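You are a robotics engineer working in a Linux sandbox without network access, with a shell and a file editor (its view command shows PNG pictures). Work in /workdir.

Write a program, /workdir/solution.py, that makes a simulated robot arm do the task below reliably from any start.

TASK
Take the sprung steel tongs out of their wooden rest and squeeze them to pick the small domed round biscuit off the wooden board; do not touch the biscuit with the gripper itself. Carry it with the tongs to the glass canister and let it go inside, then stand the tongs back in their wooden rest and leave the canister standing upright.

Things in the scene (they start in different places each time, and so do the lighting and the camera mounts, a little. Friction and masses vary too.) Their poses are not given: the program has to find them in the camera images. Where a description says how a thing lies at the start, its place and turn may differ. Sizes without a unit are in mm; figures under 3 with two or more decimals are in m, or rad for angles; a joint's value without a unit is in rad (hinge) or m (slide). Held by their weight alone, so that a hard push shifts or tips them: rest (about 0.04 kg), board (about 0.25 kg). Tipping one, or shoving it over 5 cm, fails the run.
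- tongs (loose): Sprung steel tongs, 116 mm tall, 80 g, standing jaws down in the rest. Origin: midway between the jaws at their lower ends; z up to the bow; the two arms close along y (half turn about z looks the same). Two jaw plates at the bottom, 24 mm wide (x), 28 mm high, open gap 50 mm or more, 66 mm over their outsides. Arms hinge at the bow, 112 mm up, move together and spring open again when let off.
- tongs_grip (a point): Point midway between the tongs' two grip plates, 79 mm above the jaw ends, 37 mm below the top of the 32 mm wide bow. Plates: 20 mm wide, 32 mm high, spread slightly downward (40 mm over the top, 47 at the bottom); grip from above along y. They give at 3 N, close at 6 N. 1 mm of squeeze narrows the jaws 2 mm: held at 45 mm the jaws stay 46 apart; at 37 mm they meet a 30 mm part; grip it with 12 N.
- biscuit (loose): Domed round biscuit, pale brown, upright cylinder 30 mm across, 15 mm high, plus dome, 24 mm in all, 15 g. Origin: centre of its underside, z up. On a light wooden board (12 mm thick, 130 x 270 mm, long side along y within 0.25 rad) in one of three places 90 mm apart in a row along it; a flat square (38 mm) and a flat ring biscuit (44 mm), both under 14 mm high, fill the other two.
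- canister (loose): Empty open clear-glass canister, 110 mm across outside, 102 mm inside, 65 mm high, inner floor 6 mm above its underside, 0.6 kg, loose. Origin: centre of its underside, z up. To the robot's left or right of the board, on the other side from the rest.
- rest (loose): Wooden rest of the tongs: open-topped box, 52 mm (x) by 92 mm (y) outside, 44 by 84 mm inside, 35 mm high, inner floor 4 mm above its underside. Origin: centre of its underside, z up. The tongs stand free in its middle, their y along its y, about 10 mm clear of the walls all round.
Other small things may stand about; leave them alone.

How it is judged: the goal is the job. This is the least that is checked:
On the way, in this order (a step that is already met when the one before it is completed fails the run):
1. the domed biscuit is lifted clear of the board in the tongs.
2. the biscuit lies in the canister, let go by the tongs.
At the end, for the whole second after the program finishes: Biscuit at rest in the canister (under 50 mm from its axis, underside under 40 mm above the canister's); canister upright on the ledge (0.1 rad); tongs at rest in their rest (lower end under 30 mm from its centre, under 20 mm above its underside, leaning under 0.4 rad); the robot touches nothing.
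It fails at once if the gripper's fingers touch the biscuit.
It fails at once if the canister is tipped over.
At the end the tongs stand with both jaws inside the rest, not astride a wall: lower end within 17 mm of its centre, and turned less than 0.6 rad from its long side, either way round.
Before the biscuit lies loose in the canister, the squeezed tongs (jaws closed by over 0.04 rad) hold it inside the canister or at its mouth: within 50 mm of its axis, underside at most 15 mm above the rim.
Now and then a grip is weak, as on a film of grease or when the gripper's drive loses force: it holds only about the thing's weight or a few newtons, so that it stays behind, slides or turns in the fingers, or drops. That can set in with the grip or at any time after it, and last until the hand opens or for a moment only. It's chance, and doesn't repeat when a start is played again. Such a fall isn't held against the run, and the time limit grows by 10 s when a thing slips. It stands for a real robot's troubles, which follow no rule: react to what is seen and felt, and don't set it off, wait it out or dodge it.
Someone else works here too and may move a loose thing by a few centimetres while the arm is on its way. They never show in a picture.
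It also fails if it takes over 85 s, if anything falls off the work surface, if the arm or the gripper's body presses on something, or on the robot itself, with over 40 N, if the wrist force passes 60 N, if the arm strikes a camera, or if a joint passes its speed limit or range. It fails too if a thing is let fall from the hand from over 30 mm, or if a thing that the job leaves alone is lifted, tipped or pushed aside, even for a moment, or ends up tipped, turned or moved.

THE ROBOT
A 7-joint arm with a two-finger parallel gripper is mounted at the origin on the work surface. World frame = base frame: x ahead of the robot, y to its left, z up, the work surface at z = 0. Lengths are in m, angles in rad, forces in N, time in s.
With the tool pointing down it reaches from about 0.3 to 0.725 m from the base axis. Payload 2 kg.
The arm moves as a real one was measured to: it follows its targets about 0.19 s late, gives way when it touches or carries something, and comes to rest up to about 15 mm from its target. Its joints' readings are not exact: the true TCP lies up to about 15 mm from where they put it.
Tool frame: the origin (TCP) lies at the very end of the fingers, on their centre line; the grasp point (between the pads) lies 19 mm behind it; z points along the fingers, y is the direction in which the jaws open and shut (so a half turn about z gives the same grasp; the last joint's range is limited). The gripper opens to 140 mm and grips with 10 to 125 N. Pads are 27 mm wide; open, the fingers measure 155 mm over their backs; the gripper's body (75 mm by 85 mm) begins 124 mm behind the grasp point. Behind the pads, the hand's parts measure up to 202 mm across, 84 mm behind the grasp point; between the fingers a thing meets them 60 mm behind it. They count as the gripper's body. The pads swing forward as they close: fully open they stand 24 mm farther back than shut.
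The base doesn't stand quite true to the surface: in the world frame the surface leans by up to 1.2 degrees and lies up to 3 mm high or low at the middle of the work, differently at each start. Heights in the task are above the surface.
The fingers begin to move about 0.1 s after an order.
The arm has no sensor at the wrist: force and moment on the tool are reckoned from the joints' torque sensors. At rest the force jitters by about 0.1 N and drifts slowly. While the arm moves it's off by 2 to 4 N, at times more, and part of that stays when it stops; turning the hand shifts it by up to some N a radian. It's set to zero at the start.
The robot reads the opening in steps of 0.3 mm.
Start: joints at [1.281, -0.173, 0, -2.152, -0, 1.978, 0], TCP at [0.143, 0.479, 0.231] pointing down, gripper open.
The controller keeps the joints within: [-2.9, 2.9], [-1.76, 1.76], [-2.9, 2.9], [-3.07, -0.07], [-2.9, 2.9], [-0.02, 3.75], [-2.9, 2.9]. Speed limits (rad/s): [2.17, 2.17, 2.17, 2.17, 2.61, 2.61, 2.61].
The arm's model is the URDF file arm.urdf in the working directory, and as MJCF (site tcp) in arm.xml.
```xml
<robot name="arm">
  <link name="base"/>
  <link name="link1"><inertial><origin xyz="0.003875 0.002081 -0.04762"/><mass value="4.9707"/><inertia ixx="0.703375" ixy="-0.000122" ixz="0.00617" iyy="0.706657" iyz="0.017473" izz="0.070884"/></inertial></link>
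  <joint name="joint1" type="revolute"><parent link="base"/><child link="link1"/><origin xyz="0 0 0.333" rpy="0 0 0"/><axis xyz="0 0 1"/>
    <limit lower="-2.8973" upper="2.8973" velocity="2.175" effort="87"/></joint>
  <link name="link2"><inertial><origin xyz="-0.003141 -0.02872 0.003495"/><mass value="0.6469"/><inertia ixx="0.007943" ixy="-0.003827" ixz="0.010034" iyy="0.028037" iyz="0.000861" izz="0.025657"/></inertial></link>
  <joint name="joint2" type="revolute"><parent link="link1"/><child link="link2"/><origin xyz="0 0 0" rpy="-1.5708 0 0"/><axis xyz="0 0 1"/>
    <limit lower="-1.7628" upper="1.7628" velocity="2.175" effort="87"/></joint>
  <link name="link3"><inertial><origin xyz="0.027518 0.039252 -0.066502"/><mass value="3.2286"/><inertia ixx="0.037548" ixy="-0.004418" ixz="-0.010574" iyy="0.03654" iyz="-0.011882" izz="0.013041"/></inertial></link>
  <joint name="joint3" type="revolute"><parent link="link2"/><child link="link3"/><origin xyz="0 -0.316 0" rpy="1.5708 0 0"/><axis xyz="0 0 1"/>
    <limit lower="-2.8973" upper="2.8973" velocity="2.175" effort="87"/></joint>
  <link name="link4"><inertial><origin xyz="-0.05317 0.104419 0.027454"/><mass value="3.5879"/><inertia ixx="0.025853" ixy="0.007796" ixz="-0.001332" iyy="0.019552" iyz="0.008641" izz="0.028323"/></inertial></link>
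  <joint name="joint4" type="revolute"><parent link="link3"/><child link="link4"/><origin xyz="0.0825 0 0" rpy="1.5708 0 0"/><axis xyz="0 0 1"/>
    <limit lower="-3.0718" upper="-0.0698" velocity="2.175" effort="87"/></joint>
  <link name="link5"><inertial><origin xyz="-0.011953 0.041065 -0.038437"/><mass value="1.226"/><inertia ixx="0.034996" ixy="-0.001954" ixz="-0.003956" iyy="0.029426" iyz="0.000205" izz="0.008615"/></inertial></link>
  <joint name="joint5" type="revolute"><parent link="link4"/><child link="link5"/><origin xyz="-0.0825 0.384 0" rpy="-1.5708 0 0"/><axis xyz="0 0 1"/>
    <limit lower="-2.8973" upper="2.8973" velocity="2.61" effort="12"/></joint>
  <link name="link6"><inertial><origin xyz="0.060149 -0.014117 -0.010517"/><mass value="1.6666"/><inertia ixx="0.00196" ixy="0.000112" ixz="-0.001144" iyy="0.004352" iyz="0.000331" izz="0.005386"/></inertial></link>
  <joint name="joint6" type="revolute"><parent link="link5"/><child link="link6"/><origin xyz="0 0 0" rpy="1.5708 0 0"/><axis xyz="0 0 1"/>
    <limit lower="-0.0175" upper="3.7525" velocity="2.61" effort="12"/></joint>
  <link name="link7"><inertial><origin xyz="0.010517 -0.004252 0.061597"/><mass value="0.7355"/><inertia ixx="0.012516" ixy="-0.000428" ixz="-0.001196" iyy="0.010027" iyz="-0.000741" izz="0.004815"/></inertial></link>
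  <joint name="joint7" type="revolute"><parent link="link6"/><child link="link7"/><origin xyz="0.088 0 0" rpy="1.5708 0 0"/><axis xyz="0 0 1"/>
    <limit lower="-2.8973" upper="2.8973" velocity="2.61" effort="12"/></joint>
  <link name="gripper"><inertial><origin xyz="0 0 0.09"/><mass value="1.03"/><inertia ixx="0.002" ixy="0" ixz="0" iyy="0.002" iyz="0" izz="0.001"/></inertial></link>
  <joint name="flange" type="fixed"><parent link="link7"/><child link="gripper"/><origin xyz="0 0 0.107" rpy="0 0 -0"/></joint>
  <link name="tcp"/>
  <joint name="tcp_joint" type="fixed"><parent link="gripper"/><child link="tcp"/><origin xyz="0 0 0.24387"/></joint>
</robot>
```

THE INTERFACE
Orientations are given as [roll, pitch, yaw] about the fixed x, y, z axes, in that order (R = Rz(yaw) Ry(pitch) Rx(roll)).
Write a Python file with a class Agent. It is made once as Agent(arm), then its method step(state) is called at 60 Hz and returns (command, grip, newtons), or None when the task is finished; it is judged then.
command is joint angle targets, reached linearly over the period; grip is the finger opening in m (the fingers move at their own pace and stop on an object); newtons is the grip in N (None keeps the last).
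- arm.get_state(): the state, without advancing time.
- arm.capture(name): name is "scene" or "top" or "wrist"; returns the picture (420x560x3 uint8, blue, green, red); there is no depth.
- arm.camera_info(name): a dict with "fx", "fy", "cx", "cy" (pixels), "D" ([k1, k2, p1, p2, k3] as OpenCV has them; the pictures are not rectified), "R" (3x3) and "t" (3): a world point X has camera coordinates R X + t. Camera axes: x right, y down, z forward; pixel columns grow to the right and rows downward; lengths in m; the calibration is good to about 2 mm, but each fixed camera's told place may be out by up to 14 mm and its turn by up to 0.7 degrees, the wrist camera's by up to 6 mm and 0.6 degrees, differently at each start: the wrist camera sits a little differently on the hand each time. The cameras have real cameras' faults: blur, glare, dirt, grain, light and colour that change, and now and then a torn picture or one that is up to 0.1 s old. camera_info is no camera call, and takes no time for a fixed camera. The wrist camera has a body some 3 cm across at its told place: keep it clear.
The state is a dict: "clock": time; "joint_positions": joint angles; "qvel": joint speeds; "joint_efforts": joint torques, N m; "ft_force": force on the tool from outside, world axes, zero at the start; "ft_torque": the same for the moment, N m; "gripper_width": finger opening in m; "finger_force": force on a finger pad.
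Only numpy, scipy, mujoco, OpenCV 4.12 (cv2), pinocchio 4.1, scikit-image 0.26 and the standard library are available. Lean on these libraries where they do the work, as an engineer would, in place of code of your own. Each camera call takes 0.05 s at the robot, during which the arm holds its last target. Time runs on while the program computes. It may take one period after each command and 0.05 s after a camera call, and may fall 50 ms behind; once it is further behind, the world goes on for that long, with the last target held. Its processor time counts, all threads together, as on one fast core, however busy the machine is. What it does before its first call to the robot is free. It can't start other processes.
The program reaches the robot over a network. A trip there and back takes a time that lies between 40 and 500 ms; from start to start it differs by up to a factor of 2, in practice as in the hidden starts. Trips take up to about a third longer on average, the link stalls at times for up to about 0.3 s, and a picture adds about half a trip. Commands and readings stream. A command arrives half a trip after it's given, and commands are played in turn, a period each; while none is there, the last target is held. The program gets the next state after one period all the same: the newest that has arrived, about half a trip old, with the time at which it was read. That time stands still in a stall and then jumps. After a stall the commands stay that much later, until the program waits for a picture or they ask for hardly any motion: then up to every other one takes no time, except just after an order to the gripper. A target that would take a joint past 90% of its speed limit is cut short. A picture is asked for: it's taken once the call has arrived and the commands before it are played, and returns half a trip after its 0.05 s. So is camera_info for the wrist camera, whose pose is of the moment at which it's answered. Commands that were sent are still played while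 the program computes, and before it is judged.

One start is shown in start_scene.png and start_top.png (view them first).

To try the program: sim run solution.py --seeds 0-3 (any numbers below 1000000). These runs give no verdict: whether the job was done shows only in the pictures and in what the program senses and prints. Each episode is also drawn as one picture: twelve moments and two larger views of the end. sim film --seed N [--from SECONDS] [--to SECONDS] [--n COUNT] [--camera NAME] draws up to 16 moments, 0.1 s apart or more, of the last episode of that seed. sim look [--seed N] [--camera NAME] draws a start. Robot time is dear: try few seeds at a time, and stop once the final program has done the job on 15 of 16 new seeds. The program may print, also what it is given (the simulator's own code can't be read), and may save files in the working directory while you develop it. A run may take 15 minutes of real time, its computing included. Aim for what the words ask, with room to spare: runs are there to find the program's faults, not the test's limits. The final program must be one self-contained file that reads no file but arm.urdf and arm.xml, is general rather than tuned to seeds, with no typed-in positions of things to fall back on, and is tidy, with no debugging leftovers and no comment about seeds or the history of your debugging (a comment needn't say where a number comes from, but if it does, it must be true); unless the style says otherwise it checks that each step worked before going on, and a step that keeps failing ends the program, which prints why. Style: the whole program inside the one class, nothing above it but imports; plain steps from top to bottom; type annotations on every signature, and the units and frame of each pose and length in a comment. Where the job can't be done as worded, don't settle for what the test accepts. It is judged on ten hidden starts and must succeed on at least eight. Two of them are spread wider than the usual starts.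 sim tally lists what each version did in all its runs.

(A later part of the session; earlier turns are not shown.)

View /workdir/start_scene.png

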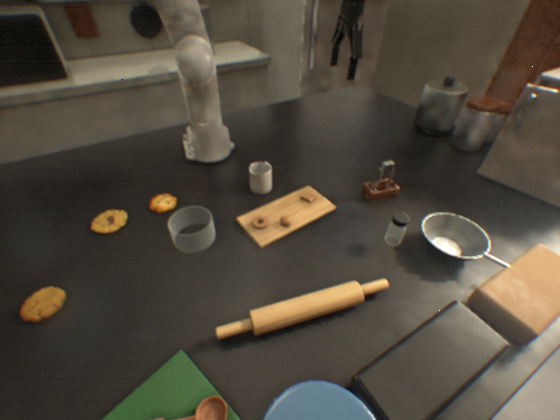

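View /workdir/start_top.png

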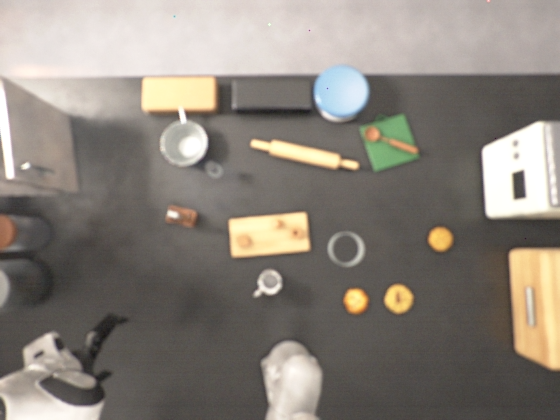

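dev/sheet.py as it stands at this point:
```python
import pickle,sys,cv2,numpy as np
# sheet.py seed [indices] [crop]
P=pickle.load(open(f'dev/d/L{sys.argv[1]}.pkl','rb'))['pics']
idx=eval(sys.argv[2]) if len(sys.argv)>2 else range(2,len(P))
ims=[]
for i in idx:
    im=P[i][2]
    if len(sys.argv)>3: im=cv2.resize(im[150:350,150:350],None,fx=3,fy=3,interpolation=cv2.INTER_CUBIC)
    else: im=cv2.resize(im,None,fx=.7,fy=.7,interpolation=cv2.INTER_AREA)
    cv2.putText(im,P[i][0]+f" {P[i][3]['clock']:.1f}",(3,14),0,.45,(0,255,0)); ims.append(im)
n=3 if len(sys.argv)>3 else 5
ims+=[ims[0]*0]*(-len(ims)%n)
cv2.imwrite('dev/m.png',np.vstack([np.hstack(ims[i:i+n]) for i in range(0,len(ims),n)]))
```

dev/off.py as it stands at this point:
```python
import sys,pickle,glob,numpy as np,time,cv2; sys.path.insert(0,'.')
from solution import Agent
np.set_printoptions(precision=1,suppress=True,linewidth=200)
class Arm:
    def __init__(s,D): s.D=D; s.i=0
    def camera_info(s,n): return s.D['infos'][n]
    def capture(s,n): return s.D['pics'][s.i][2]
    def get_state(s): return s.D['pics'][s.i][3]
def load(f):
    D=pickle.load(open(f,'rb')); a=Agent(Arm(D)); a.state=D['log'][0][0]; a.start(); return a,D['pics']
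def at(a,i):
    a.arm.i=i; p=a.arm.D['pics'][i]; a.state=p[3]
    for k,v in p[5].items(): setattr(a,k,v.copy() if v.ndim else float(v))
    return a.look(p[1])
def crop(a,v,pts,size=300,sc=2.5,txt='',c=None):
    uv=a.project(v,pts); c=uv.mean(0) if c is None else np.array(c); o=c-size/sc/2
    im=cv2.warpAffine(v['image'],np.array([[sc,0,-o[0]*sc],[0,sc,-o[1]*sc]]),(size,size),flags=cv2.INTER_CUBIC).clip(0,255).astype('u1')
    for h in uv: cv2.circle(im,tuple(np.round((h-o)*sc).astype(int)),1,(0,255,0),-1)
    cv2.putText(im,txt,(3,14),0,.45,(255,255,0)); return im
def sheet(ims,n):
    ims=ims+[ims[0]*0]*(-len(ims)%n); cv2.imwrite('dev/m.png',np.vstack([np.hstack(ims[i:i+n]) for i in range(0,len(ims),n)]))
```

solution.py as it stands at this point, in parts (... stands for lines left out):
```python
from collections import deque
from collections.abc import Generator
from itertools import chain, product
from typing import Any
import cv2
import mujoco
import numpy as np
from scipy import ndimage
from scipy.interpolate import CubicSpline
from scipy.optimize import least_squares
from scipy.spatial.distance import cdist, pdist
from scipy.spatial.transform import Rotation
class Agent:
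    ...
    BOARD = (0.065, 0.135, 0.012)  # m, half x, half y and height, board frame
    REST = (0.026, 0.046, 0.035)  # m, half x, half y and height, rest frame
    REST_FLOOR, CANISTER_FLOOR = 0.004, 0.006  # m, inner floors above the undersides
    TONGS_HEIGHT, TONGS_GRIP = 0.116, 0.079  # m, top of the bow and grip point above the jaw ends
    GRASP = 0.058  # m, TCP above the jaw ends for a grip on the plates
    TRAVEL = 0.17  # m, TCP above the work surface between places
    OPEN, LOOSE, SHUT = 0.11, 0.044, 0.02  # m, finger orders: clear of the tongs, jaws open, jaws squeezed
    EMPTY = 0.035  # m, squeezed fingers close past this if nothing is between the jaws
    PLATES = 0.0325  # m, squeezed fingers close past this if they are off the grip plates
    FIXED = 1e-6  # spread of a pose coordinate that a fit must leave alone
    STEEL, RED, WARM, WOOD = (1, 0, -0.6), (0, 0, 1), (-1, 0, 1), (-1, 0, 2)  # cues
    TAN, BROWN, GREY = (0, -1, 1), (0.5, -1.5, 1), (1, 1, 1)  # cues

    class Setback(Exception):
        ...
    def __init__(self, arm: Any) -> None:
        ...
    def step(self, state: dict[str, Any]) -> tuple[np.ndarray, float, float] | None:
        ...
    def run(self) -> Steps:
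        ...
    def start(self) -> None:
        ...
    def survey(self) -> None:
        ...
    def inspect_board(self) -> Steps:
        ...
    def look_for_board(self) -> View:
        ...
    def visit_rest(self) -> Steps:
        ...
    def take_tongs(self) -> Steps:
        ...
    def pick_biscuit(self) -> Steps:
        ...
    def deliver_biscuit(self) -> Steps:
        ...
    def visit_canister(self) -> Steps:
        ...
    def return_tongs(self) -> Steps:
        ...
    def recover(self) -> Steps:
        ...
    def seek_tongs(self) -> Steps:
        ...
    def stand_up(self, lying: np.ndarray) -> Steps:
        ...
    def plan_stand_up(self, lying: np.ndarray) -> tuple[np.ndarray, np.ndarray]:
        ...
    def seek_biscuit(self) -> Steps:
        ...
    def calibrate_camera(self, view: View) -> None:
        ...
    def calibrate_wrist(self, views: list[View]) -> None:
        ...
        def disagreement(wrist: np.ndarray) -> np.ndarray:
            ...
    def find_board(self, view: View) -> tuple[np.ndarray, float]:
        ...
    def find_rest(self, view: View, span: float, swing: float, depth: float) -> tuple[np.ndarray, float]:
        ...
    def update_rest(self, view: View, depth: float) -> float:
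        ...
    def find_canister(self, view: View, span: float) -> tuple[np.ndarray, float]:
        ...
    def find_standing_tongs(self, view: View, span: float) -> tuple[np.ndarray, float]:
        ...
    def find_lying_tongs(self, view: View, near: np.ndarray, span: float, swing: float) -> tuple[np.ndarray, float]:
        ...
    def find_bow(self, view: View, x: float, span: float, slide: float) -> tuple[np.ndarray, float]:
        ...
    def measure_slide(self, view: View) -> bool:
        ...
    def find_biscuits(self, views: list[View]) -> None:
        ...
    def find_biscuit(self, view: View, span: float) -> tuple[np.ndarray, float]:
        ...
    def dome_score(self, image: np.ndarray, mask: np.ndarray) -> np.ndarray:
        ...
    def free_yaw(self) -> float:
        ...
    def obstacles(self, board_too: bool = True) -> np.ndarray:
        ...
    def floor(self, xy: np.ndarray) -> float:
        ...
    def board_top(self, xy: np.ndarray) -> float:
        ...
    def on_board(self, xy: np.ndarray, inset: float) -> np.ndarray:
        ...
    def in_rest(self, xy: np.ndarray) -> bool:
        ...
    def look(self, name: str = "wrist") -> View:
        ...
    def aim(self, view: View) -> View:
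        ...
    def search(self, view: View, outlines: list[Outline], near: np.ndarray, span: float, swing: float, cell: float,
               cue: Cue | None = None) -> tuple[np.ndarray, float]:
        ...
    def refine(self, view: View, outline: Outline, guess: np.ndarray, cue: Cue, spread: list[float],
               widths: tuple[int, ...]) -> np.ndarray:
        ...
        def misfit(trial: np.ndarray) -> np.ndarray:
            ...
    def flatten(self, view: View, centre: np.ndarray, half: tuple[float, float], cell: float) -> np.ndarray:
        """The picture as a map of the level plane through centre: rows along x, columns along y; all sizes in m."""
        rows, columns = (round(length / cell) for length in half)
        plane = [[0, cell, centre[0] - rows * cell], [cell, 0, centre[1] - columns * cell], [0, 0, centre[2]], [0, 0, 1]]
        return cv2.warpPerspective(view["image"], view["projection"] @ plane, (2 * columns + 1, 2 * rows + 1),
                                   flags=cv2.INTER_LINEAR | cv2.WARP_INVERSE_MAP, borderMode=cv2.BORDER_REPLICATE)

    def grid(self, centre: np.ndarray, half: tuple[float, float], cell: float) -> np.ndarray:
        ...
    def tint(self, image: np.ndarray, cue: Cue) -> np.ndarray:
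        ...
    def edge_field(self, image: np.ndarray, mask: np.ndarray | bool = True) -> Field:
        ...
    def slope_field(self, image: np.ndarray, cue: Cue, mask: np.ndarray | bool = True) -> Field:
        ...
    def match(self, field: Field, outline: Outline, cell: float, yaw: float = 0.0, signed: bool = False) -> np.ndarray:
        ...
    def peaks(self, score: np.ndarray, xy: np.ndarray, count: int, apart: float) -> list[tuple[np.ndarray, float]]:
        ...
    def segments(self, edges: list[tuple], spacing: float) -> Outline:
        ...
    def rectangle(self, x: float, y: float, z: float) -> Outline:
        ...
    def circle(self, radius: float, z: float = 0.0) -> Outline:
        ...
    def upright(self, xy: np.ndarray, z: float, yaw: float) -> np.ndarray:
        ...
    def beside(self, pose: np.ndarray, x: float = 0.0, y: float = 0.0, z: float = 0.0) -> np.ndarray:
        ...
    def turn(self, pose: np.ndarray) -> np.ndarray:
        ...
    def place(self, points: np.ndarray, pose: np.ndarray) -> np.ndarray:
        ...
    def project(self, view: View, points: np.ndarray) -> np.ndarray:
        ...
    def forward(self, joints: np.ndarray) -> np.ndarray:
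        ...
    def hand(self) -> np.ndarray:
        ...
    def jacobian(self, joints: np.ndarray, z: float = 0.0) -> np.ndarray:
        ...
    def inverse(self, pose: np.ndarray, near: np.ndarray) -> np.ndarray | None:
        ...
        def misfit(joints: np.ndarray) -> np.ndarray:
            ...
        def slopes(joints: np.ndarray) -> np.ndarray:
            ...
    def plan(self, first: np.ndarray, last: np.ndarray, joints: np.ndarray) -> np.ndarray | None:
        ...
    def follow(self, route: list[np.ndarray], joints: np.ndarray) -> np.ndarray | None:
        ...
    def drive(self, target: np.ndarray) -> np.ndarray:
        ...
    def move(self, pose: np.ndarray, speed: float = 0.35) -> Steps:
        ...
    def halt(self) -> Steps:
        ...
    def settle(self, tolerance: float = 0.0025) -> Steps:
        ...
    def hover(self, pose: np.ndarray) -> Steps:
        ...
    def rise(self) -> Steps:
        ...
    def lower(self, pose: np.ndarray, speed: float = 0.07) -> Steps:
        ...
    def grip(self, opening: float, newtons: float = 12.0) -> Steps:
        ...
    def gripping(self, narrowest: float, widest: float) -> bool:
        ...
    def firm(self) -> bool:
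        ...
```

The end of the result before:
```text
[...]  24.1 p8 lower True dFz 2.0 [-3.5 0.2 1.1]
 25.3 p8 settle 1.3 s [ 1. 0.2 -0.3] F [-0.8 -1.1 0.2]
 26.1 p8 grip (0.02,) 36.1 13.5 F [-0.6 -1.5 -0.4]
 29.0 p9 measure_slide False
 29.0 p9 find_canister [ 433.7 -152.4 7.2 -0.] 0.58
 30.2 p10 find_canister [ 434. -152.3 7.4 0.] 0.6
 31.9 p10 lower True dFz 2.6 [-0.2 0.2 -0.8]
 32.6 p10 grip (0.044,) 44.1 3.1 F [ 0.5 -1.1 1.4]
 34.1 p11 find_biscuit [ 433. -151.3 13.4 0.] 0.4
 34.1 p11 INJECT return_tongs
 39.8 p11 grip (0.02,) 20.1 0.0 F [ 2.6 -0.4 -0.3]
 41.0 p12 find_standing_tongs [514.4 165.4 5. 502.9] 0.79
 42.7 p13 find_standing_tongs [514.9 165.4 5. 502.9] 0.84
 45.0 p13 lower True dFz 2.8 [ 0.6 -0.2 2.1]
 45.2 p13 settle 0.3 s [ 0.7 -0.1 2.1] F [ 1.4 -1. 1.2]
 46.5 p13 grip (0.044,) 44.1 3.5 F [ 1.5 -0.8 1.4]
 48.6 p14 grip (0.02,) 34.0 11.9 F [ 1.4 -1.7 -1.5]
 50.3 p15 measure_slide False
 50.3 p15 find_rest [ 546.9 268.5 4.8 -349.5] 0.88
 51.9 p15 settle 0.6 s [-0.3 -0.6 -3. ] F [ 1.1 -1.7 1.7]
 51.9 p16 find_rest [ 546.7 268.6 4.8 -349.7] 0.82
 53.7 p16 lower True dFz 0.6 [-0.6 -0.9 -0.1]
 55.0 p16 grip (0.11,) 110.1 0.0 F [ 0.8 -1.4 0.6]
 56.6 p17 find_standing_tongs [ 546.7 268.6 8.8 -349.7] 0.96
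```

```bash
cd /workdir && python dev/sheet.py 20 "[9,10,11,12,13,14,15,16,17,18,19,20]"; sim film --seed 20 --from 26 --to 72 --n 16
```

View /workdir/dev/m.png

```text
picture: /workdir/pics/part_1_20.png
```

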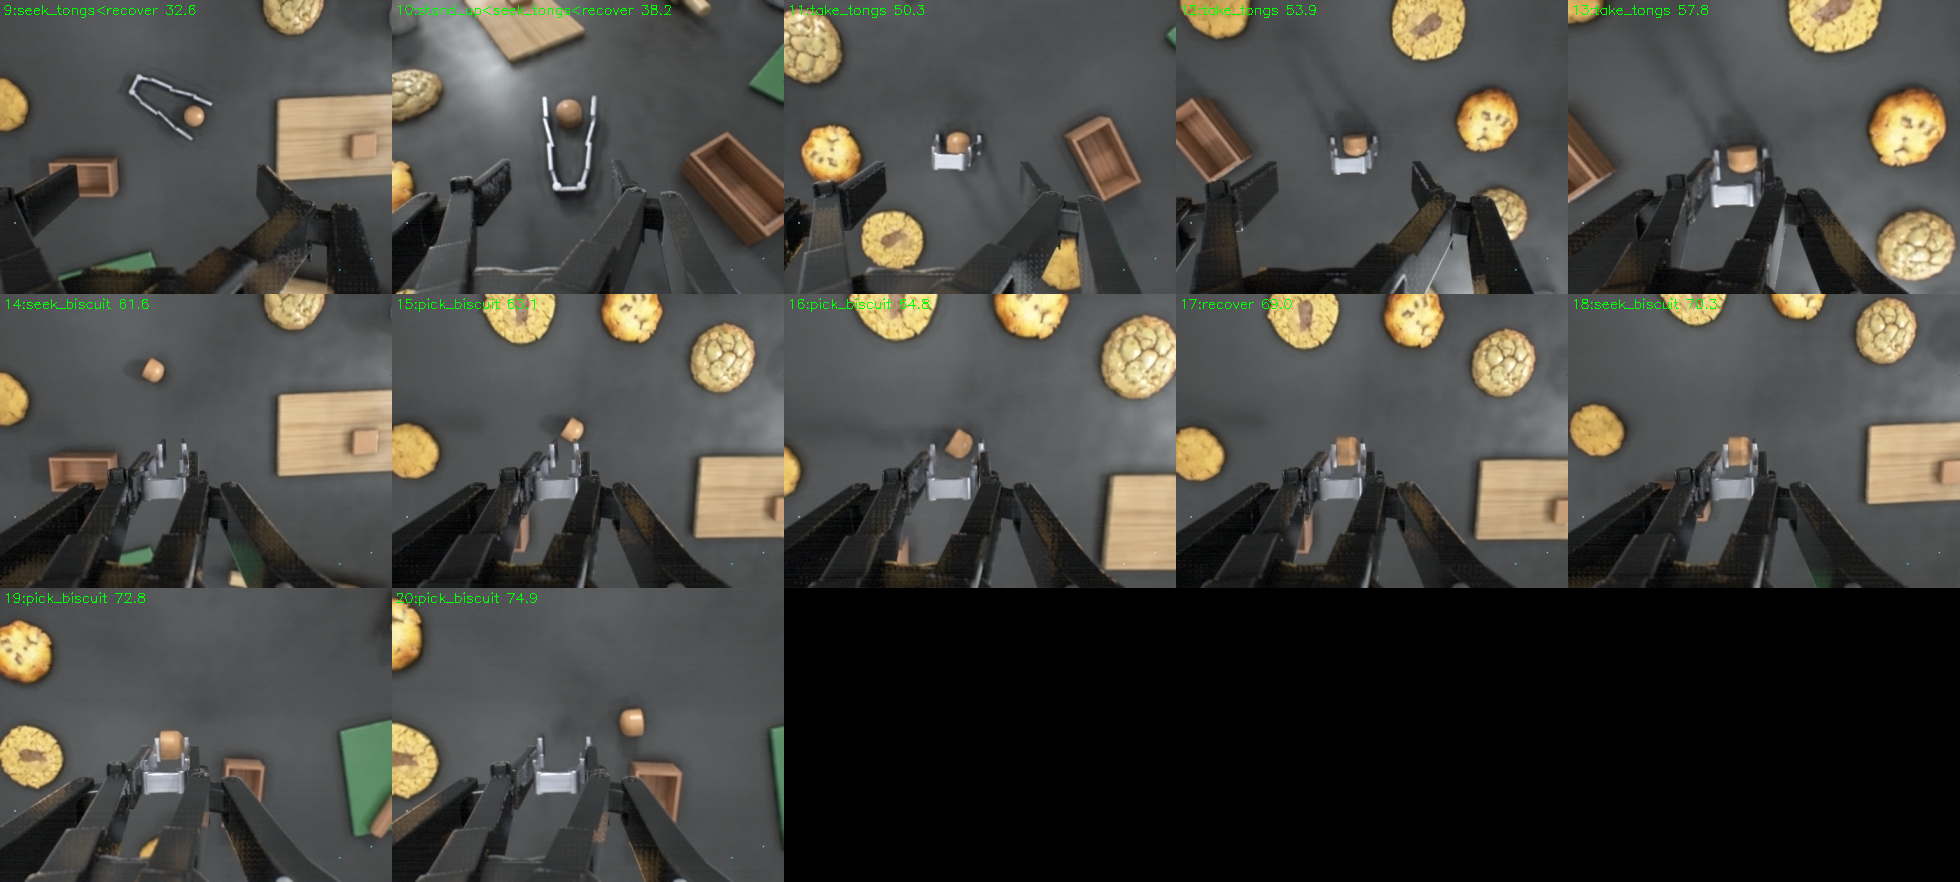

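```bash
cd /workdir && cat > dev/t17.py <<'EOF'
import pickle,glob,numpy as np
for f in sorted(glob.glob('dev/d/L*.pkl')):
    D=pickle.load(open(f,'rb'))
    print(f,[(p[0].split(':')[1][:8],round(p[3]['gripper_width']*1e3,1),round(p[3]['finger_force'],1)) for p in D['pics'] if p[3]['gripper_width']<.04][:9])
EOF
python dev/t17.py | cut -c1-250
```

```text
dev/d/L1.pkl [('take_ton', 20.1, 0.0), ('take_ton', 20.1, 0.0), ('pick_bis', 20.1, 0.0), ('pick_bis', 20.1, 0.0), ('pick_bis', 20.1, 0.0), ('deliver_', 20.1, 0.0), ('deliver_', 20.1, 0.0), ('deliver_', 20.1, 0.0), ('return_t', 20.1, 0.0)]
dev/d/L10.pkl [('take_ton', 35.5, 11.6), ('take_ton', 34.0, 11.8), ('pick_bis', 34.0, 11.8), ('pick_bis', 36.1, 12.1), ('pick_bis', 36.1, 12.1), ('deliver_', 36.1, 12.0), ('deliver_', 36.1, 12.0), ('deliver_', 36.1, 12.0), ('return_t', 33.7, 12.0)]
dev/d/L11.pkl [('take_ton', 34.9, 11.7), ('take_ton', 34.0, 11.8), ('pick_bis', 34.0, 11.8), ('pick_bis', 36.1, 13.5), ('pick_bis', 36.1, 13.1), ('deliver_', 36.1, 13.1), ('deliver_', 36.1, 13.1), ('deliver_', 36.1, 13.1), ('return_t', 33.7, 12.1)]
dev/d/L12.pkl [('take_ton', 35.5, 11.6), ('take_ton', 34.0, 11.8)]
dev/d/L13.pkl [('take_ton', 35.2, 11.6), ('pick_bis', 34.0, 11.8), ('visit_ca', 36.1, 13.1), ('deliver_', 36.1, 13.1), ('return_t', 33.7, 12.0), ('return_t', 33.7, 12.0)]
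dev/d/L14.pkl [('take_ton', 35.5, 11.6), ('pick_bis', 33.7, 11.9), ('visit_ca', 36.4, 13.9), ('deliver_', 36.4, 13.8)]
dev/d/L15.pkl [('take_ton', 35.5, 11.6), ('pick_bis', 34.0, 11.8), ('recover', 33.7, 12.2), ('seek_bis', 33.7, 12.2), ('pick_bis', 33.7, 12.2), ('visit_ca', 36.1, 13.6), ('deliver_', 36.1, 13.6), ('return_t', 33.7, 12.1), ('return_t', 33.7, 12.0)]
dev/d/L17.pkl [('take_ton', 35.2, 11.6), ('pick_bis', 33.7, 11.8), ('recover', 33.7, 11.8), ('return_t', 33.7, 11.8), ('return_t', 33.7, 11.8), ('take_ton', 35.5, 11.5), ('pick_bis', 34.0, 11.8), ('visit_ca', 36.1, 13.7), ('deliver_', 36.1, 13.7)]
dev/d/L2.pkl [('take_ton', 35.5, 11.6), ('take_ton', 35.5, 11.6), ('pick_bis', 34.0, 11.8), ('visit_ca', 36.1, 13.6), ('deliver_', 36.1, 13.6), ('return_t', 33.7, 12.1), ('return_t', 33.7, 12.1)]
dev/d/L20.pkl [('take_ton', 35.5, 11.5), ('pick_bis', 34.0, 11.8), ('seek_bis', 33.7, 12.0), ('pick_bis', 33.7, 12.0), ('recover', 34.9, 11.9), ('seek_bis', 34.9, 11.9), ('pick_bis', 34.9, 12.0), ('recover', 33.7, 12.0), ('seek_bis', 33.7, 11.9)]
dev/d/L21.pkl [('take_ton', 35.2, 11.7), ('pick_bis', 34.0, 11.8), ('visit_ca', 36.1, 13.5), ('deliver_', 36.1, 13.5), ('return_t', 34.0, 11.9), ('return_t', 34.0, 11.9)]
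dev/d/L23.pkl [('take_ton', 34.9, 11.7), ('take_ton', 34.0, 11.8), ('pick_bis', 34.0, 11.8), ('pick_bis', 35.8, 13.9), ('pick_bis', 35.8, 13.6), ('deliver_', 35.8, 13.6), ('deliver_', 35.8, 13.6), ('deliver_', 35.8, 13.6), ('return_t', 33.4, 12.2)]
dev/d/L26.pkl [('pick_bis', 36.1, 14.1), ('pick_bis', 36.1, 13.9), ('deliver_', 36.1, 13.9), ('deliver_', 36.1, 13.9), ('deliver_', 36.1, 13.9)]
dev/d/L3.pkl [('take_ton', 35.2, 11.6), ('take_ton', 34.0, 11.8), ('pick_bis', 34.0, 11.8), ('pick_bis', 36.1, 14.2), ('pick_bis', 36.1, 14.2), ('deliver_', 36.1, 14.2), ('deliver_', 36.1, 14.2), ('deliver_', 36.1, 14.2), ('return_t', 33.4, 12.3)]
dev/d/L4.pkl [('take_ton', 35.5, 11.5), ('take_ton', 34.0, 11.8), ('pick_bis', 34.0, 11.8), ('pick_bis', 36.1, 14.3), ('pick_bis', 36.1, 14.3), ('deliver_', 36.1, 14.3), ('deliver_', 36.1, 14.3), ('deliver_', 36.1, 14.3), ('return_t', 33.7, 12.0)]
dev/d/L5.pkl [('take_ton', 35.2, 11.6), ('take_ton', 34.0, 11.8), ('pick_bis', 34.0, 11.8), ('pick_bis', 36.1, 14.1), ('pick_bis', 36.1, 14.1), ('deliver_', 36.1, 14.2), ('deliver_', 36.1, 14.2), ('deliver_', 36.1, 14.2), ('return_t', 33.7, 12.1)]
dev/d/L6.pkl [('take_ton', 34.9, 11.8), ('take_ton', 34.0, 11.8), ('pick_bis', 34.0, 11.8), ('pick_bis', 35.8, 14.2), ('pick_bis', 35.8, 14.2), ('deliver_', 35.8, 14.2), ('deliver_', 35.8, 14.2), ('deliver_', 35.8, 14.2), ('return_t', 33.7, 12.0)]
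dev/d/L7.pkl [('take_ton', 35.2, 11.7), ('take_ton', 34.0, 11.8)]
dev/d/L8.pkl [('take_ton', 34.9, 11.7), ('take_ton', 34.0, 11.8), ('pick_bis', 34.0, 11.8), ('pick_bis', 36.1, 14.2), ('pick_bis', 36.1, 14.2), ('deliver_', 36.1, 14.2), ('deliver_', 36.1, 14.2), ('deliver_', 36.1, 14.2), ('return_t', 33.7, 12.1)]
dev/d/L9.pkl [('take_ton', 35.2, 11.6), ('take_ton', 34.0, 11.8), ('pick_bis', 34.0, 11.8), ('pick_bis', 36.1, 13.8), ('pick_bis', 36.1, 13.7), ('deliver_', 36.1, 13.7), ('deliver_', 36.1, 13.7), ('deliver_', 36.1, 13.7), ('return_t', 33.4, 12.3)]
```

```bash
cd /workdir && cat > /tmp/e2.py <<'EOF'
exec(open('dev/ed.py').read())
rep("EMPTY = 0.035  #","EMPTY = 0.0345  #")
rep("""        plane = [[0, cell, centre[0] - rows * cell], [cell, 0, centre[1] - columns * cell], [0, 0, centre[2]], [0, 0, 1]]
""","""        x, y, z = centre[:3] - [rows * cell, columns * cell, 0]  # m, the map's first cell
        plane = [[0, cell, x], [cell, 0, y], [0, 0, z], [0, 0, 1]]
""")
save()
EOF
python /tmp/e2.py
cat > dev/t18.py <<'EOF'
import sys; sys.path.insert(0,'dev')
from off import *
a,P=load('dev/d/L13.pkl'); q0=a.joints.copy(); g0=a.goal.copy(); r=np.random.default_rng(0); bad=0
def hov(p):
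    reach=0.088+np.sqrt(0.705**2-(p[2]+.018)**2); return np.r_[p[:2]*min(1,reach/np.linalg.norm(p[:2])),p[2:]]
for k in range(150):
    sd=r.choice([-1,1])
    def pos(lo,hi):
        while 1:
            p=np.array([r.uniform(.3,.7),r.uniform(lo,hi)])
            if .33<np.linalg.norm(p)<.73: return p
    B=a.upright(np.array([r.uniform(.36,.7),r.uniform(-.12,.12)]),0,r.uniform(-.6,.6))
    R=a.upright(pos(.18,.52)*[1,sd],0,r.uniform(-1.2,1.2)); C=a.upright(pos(.15,.52)*[1,-sd],0,0); K=a.beside(B,0,r.choice([-.09,0,.09]),.012)
    route=[g0,hov(a.beside(B,.02,0,.21)),hov(a.beside(B,-.005,.012,.1)),hov(a.beside(B,z=.17)),hov(a.beside(R*[1,1,1,0,0,0],z=.17)),hov(a.beside(R,z=.135)),a.beside(R,z=.06),a.beside(R,z=.17),hov(a.beside(K,.01,0,.158)),a.beside(K,z=.06),a.beside(K,z=.158),hov(a.beside(C,z=.17)),a.beside(C,z=.07),a.beside(C,z=.17),hov(a.beside(R,z=.17)),a.beside(R,z=.06)]
    q=q0
    for i,(f,l) in enumerate(zip(route,route[1:])):
        p=a.plan(f,l,q)
        if p is None: bad+=1; print(i,f[:4]*1e3,l[:4]*1e3,np.hypot(*l[:2]).round(3),q); break
        q=p[-1]
print(bad)
EOF
python dev/t18.py
```

```text
0
```

```bash
cd /workdir && sim run solution.py --seeds 100-103 | tee -a dev/final.txt
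```

```text
seed 100: ran (45.64 s, 2.2 s of it while the program computed)
  peaks (forces smoothed over 0.04 s; joint_speed as a share of its limit): {'wrist_N': 4.62, 'joint_speed': 0.53}
  printed:
    Done after 43.9 s
seed 101: ran (47.23 s, 2.16 s of it while the program computed)
  peaks (forces smoothed over 0.04 s; joint_speed as a share of its limit): {'wrist_N': 4.69, 'joint_speed': 0.37}
  printed:
    Done after 45.5 s
seed 102: ran (43.58 s, 2.2 s of it while the program computed)
  peaks (forces smoothed over 0.04 s; joint_speed as a share of its limit): {'wrist_N': 3.96, 'joint_speed': 0.59}; upsets: ['canister was moved 26 mm at 24.9 s']
  printed:
    Done after 42.0 s
seed 103: ran (48.91 s, 2.16 s of it while the program computed)
  peaks (forces smoothed over 0.04 s; joint_speed as a share of its limit): {'wrist_N': 4.33, 'joint_speed': 0.4}; upsets: ['canister was moved 18 mm at 29.4 s']
  printed:
    Done after 47.2 s
seed 100 drawn, picture: /workdir/pics/film_46_100.png
seed 101 drawn, picture: /workdir/pics/film_46_101.png
seed 102 drawn, picture: /workdir/pics/film_46_102.png
seed 103 drawn, picture: /workdir/pics/film_46_103.png
4 run
```

View /workdir/pics/film_46_102.png

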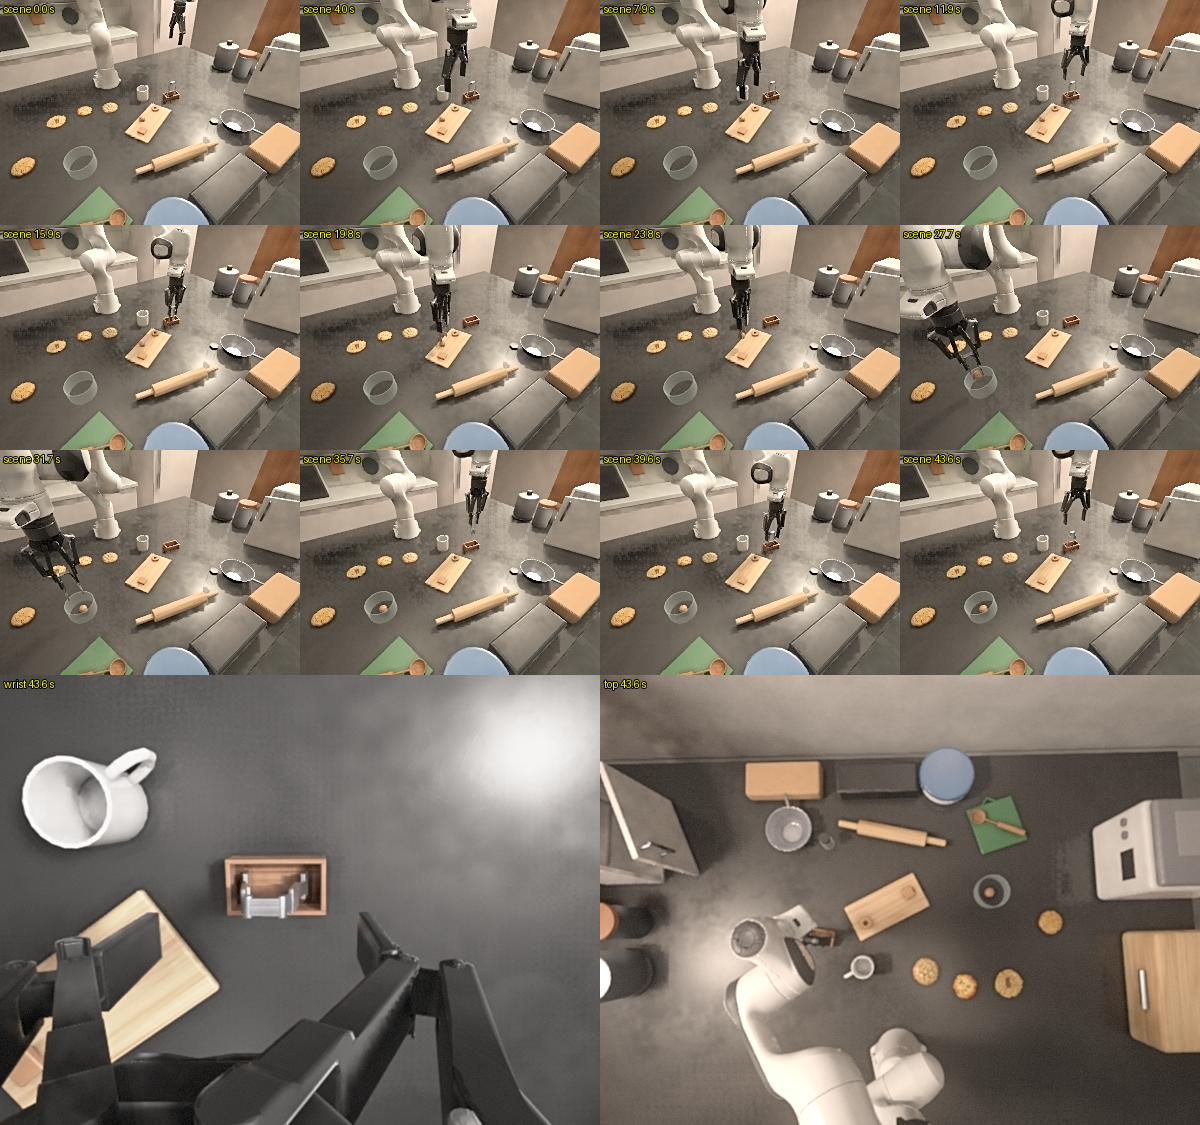

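```bash
cd /workdir && sim run solution.py --seeds 104-109 | tee -a dev/final.txt
```

```text
seed 104: ran (50.73 s, 2.13 s of it while the program computed)
  peaks (forces smoothed over 0.04 s; joint_speed as a share of its limit): {'wrist_N': 3.88, 'joint_speed': 0.44}
  printed:
    Done after 49.0 s
seed 105: ran (49.56 s, 2.12 s of it while the program computed)
  peaks (forces smoothed over 0.04 s; joint_speed as a share of its limit): {'wrist_N': 3.93, 'joint_speed': 0.39}; upsets: ['canister was moved 29 mm at 31.2 s']
  printed:
    Done after 47.9 s
seed 106: ran (43.64 s, 2.17 s of it while the program computed)
  peaks (forces smoothed over 0.04 s; joint_speed as a share of its limit): {'wrist_N': 3.82, 'joint_speed': 0.38}
  printed:
    Done after 42.0 s
seed 107: ran (47.89 s, 2.08 s of it while the program computed)
  peaks (forces smoothed over 0.04 s; joint_speed as a share of its limit): {'wrist_N': 3.7, 'joint_speed': 0.42}
  printed:
    Done after 46.1 s
seed 108: ran (48.21 s, 2.11 s of it while the program computed)
  peaks (forces smoothed over 0.04 s; joint_speed as a share of its limit): {'wrist_N': 3.93, 'joint_speed': 0.44}; upsets: ['canister was moved 27 mm at 29.4 s']
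  printed:
    Done after 46.5 s
seed 109: ran (48.53 s, 2.13 s of it while the program computed)
  peaks (forces smoothed over 0.04 s; joint_speed as a share of its limit): {'wrist_N': 3.96, 'joint_speed': 0.36}
  printed:
    Done after 46.7 s
seed 104 drawn, picture: /workdir/pics/film_52_104.png
seed 105 drawn, picture: /workdir/pics/film_52_105.png
seed 106 drawn, picture: /workdir/pics/film_52_106.png
seed 107 drawn, picture: /workdir/pics/film_52_107.png
seed 108 drawn, picture: /workdir/pics/film_52_108.png
seed 109 drawn, picture: /workdir/pics/film_52_109.png
6 run
```

```bash
cd /workdir && sim run solution.py --seeds 110-115 | tee -a dev/final.txt
```

```text
seed 110: ran (46.22 s, 2.14 s of it while the program computed)
  peaks (forces smoothed over 0.04 s; joint_speed as a share of its limit): {'wrist_N': 3.96, 'joint_speed': 0.48}
  printed:
    Done after 44.5 s
seed 111: ran (45.19 s, 2.1 s of it while the program computed)
  peaks (forces smoothed over 0.04 s; joint_speed as a share of its limit): {'wrist_N': 3.54, 'joint_speed': 0.41}
  printed:
    Done after 43.5 s
seed 112: ran (50.59 s, 2.18 s of it while the program computed)
  peaks (forces smoothed over 0.04 s; joint_speed as a share of its limit): {'wrist_N': 4.43, 'joint_speed': 0.53}
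  printed:
    Done after 48.9 s
seed 113: ran (46.58 s, 2.11 s of it while the program computed)
  peaks (forces smoothed over 0.04 s; joint_speed as a share of its limit): {'wrist_N': 4.5, 'joint_speed': 0.39}
  printed:
    Done after 44.8 s
seed 114: ran (47.18 s, 2.16 s of it while the program computed)
  peaks (forces smoothed over 0.04 s; joint_speed as a share of its limit): {'wrist_N': 4.28, 'joint_speed': 0.35}
  printed:
    Done after 45.5 s
seed 115: ran (46.87 s, 2.15 s of it while the program computed)
  peaks (forces smoothed over 0.04 s; joint_speed as a share of its limit): {'wrist_N': 4.68, 'joint_speed': 0.4}
  printed:
    Done after 45.1 s
seed 110 drawn, picture: /workdir/pics/film_58_110.png
seed 111 drawn, picture: /workdir/pics/film_58_111.png
seed 112 drawn, picture: /workdir/pics/film_58_112.png
seed 113 drawn, picture: /workdir/pics/film_58_113.png
seed 114 drawn, picture: /workdir/pics/film_58_114.png
seed 115 drawn, picture: /workdir/pics/film_58_115.png
6 run
```

```bash
cd /workdir && python - <<'EOF'
import cv2,glob,numpy as np
for k in (0,1):
    ims=[]
    for s in range(100+8*k,108+8*k):
        im=cv2.imread(glob.glob(f'pics/film_*_{s}.png')[0])[675:]
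        w=cv2.resize(im[120:300,180:420],None,fx=1.4,fy=1.4); t=cv2.resize(im[150:330,740:1100],None,fx=1.9,fy=1.4*1.0)
        t=cv2.resize(im[130:330,740:1120],(665,350),interpolation=cv2.INTER_CUBIC); w=cv2.resize(im[110:320,205:385],(300,350))
        x=np.hstack([w,t]); cv2.putText(x,str(s),(5,25),0,.8,(0,255,0),2); ims.append(x)
    cv2.imwrite(f'dev/end{k}.png',np.vstack([np.hstack(ims[i:i+2]) for i in range(0,8,2)]))
EOF
sim tally | tail -4; awk 'length>120' solution.py; python -m pyflakes solution.py 2>&1 | head
```

View /workdir/dev/end0.png

View /workdir/dev/end1.png

```text
version 15, dev/runstanding.py: 1 runs, on seeds 21; peak wrist force 4 N, highest fall 2 mm, largest shift of a thing to be left alone 0 mm
version 16, dev/runslide.py: 1 runs, on seeds 17; peak wrist force 4 N, highest fall 1 mm, largest shift of a thing to be left alone 0 mm
version 17, dev/runtopple2.py: 1 runs, on seeds 20; peak wrist force 5 N, highest fall 56 mm, largest shift of a thing to be left alone 0 mm
version 18, solution.py as it stands: 16 runs, on seeds 100-115; peak wrist force 5 N, highest fall 2 mm, largest shift of a thing to be left alone 0 mm
```

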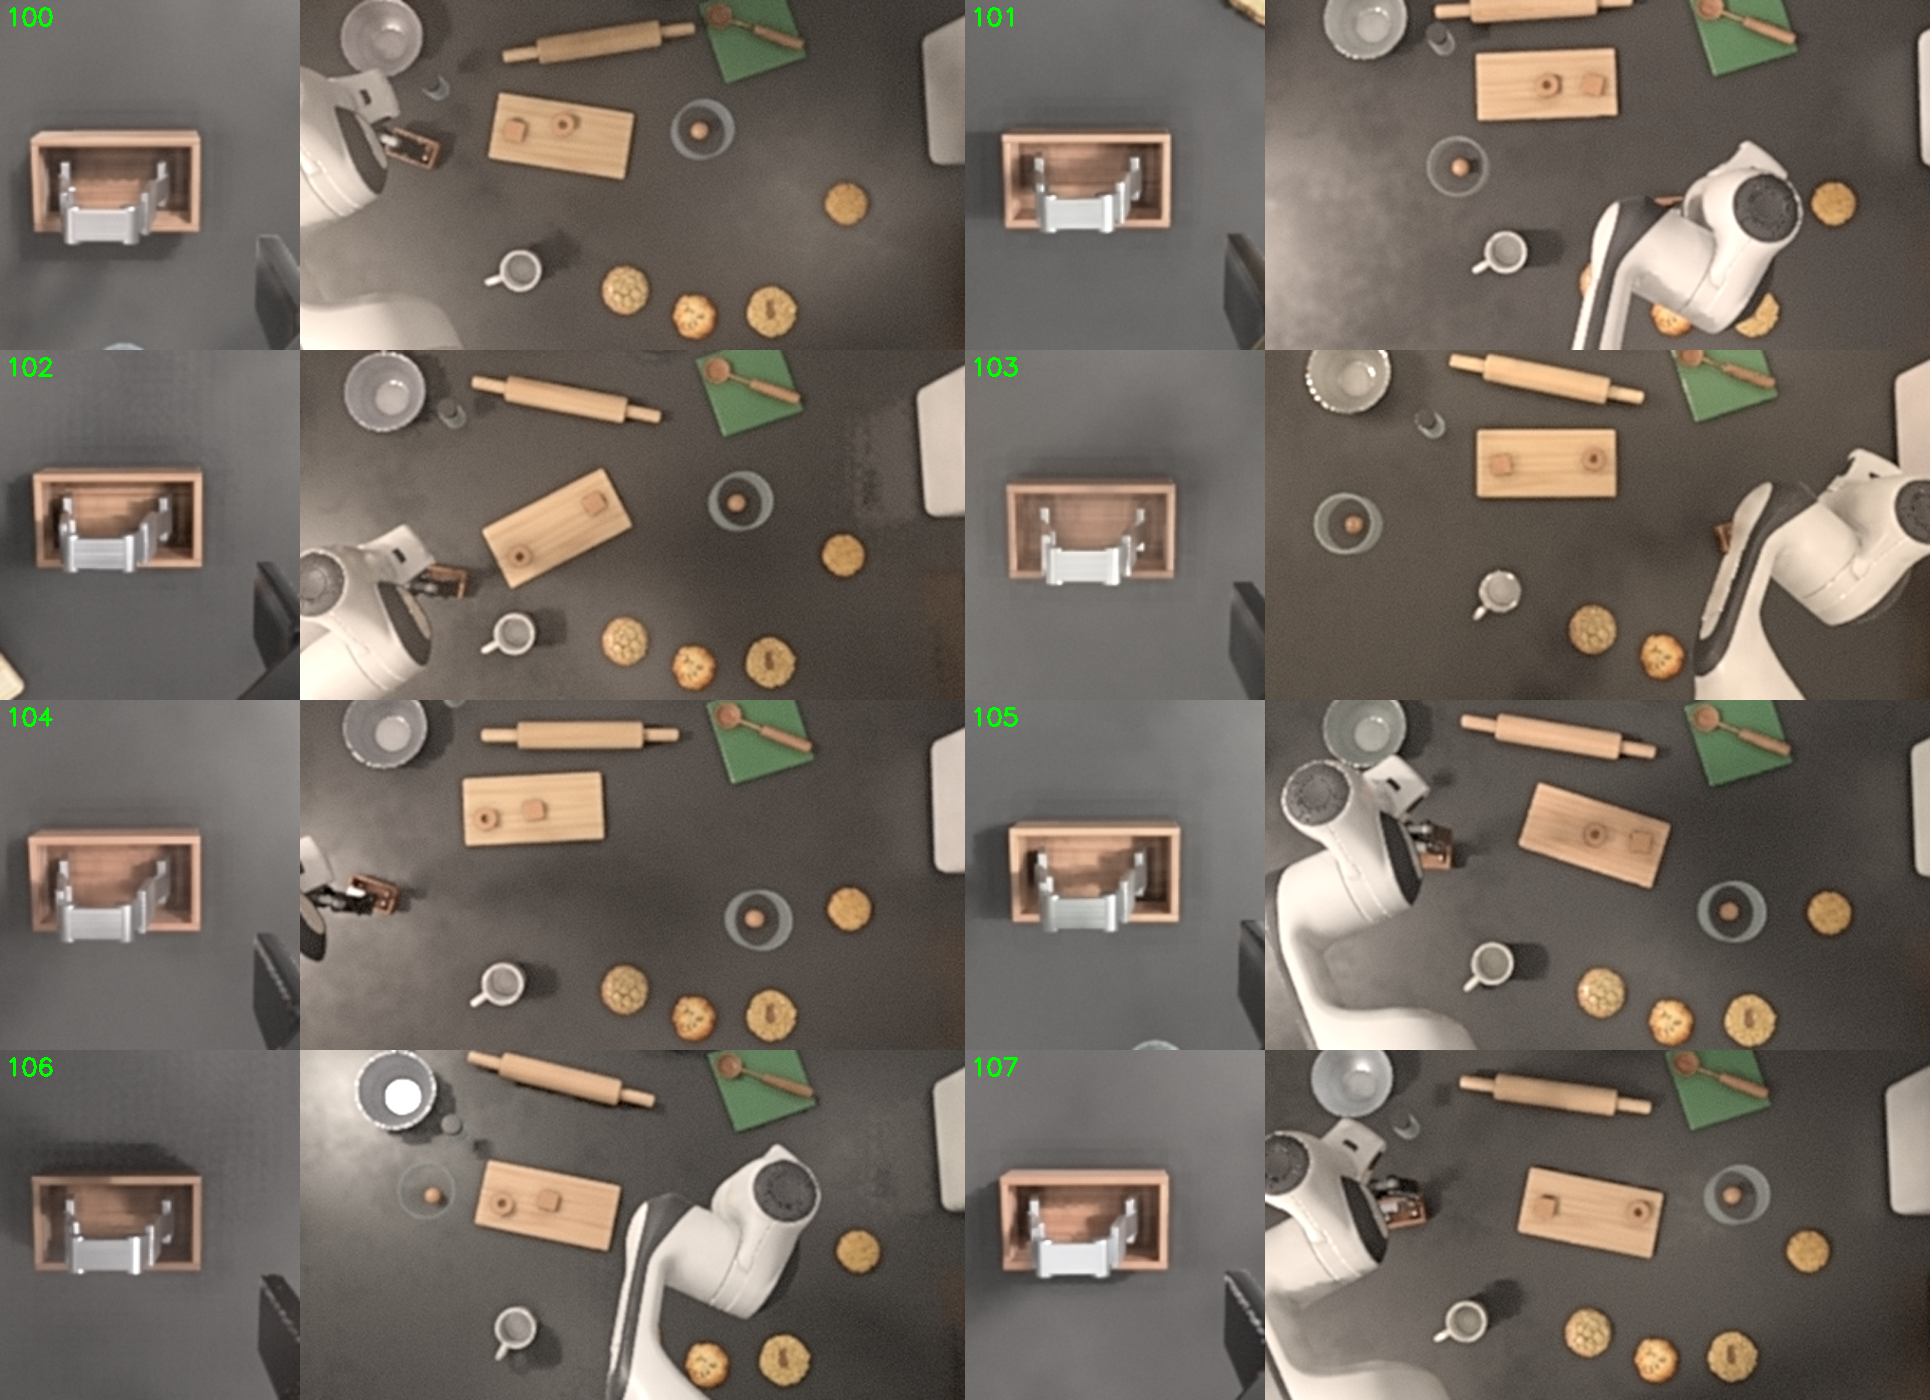

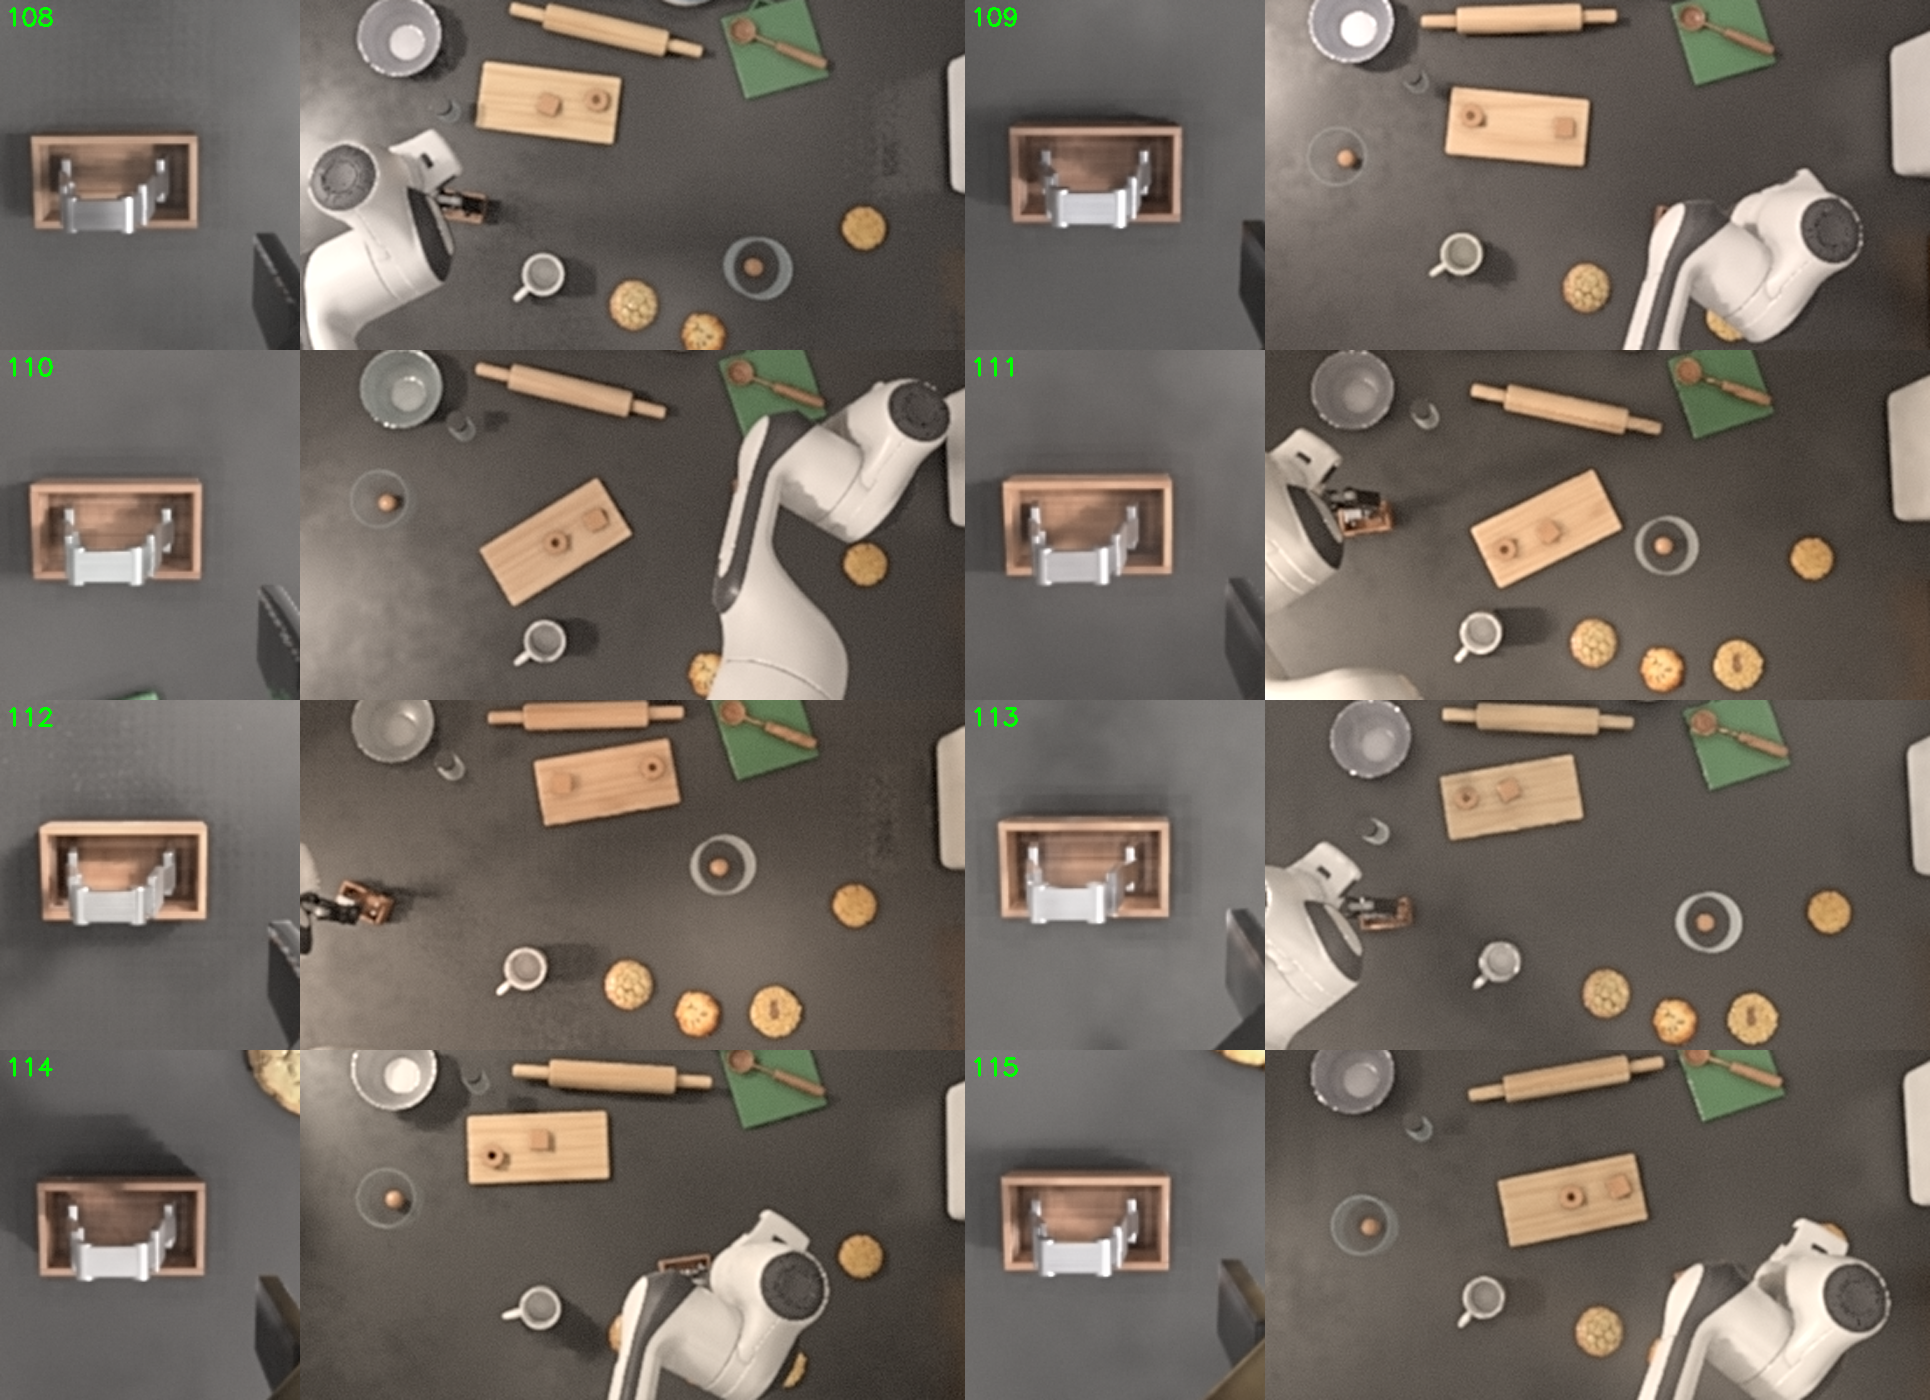

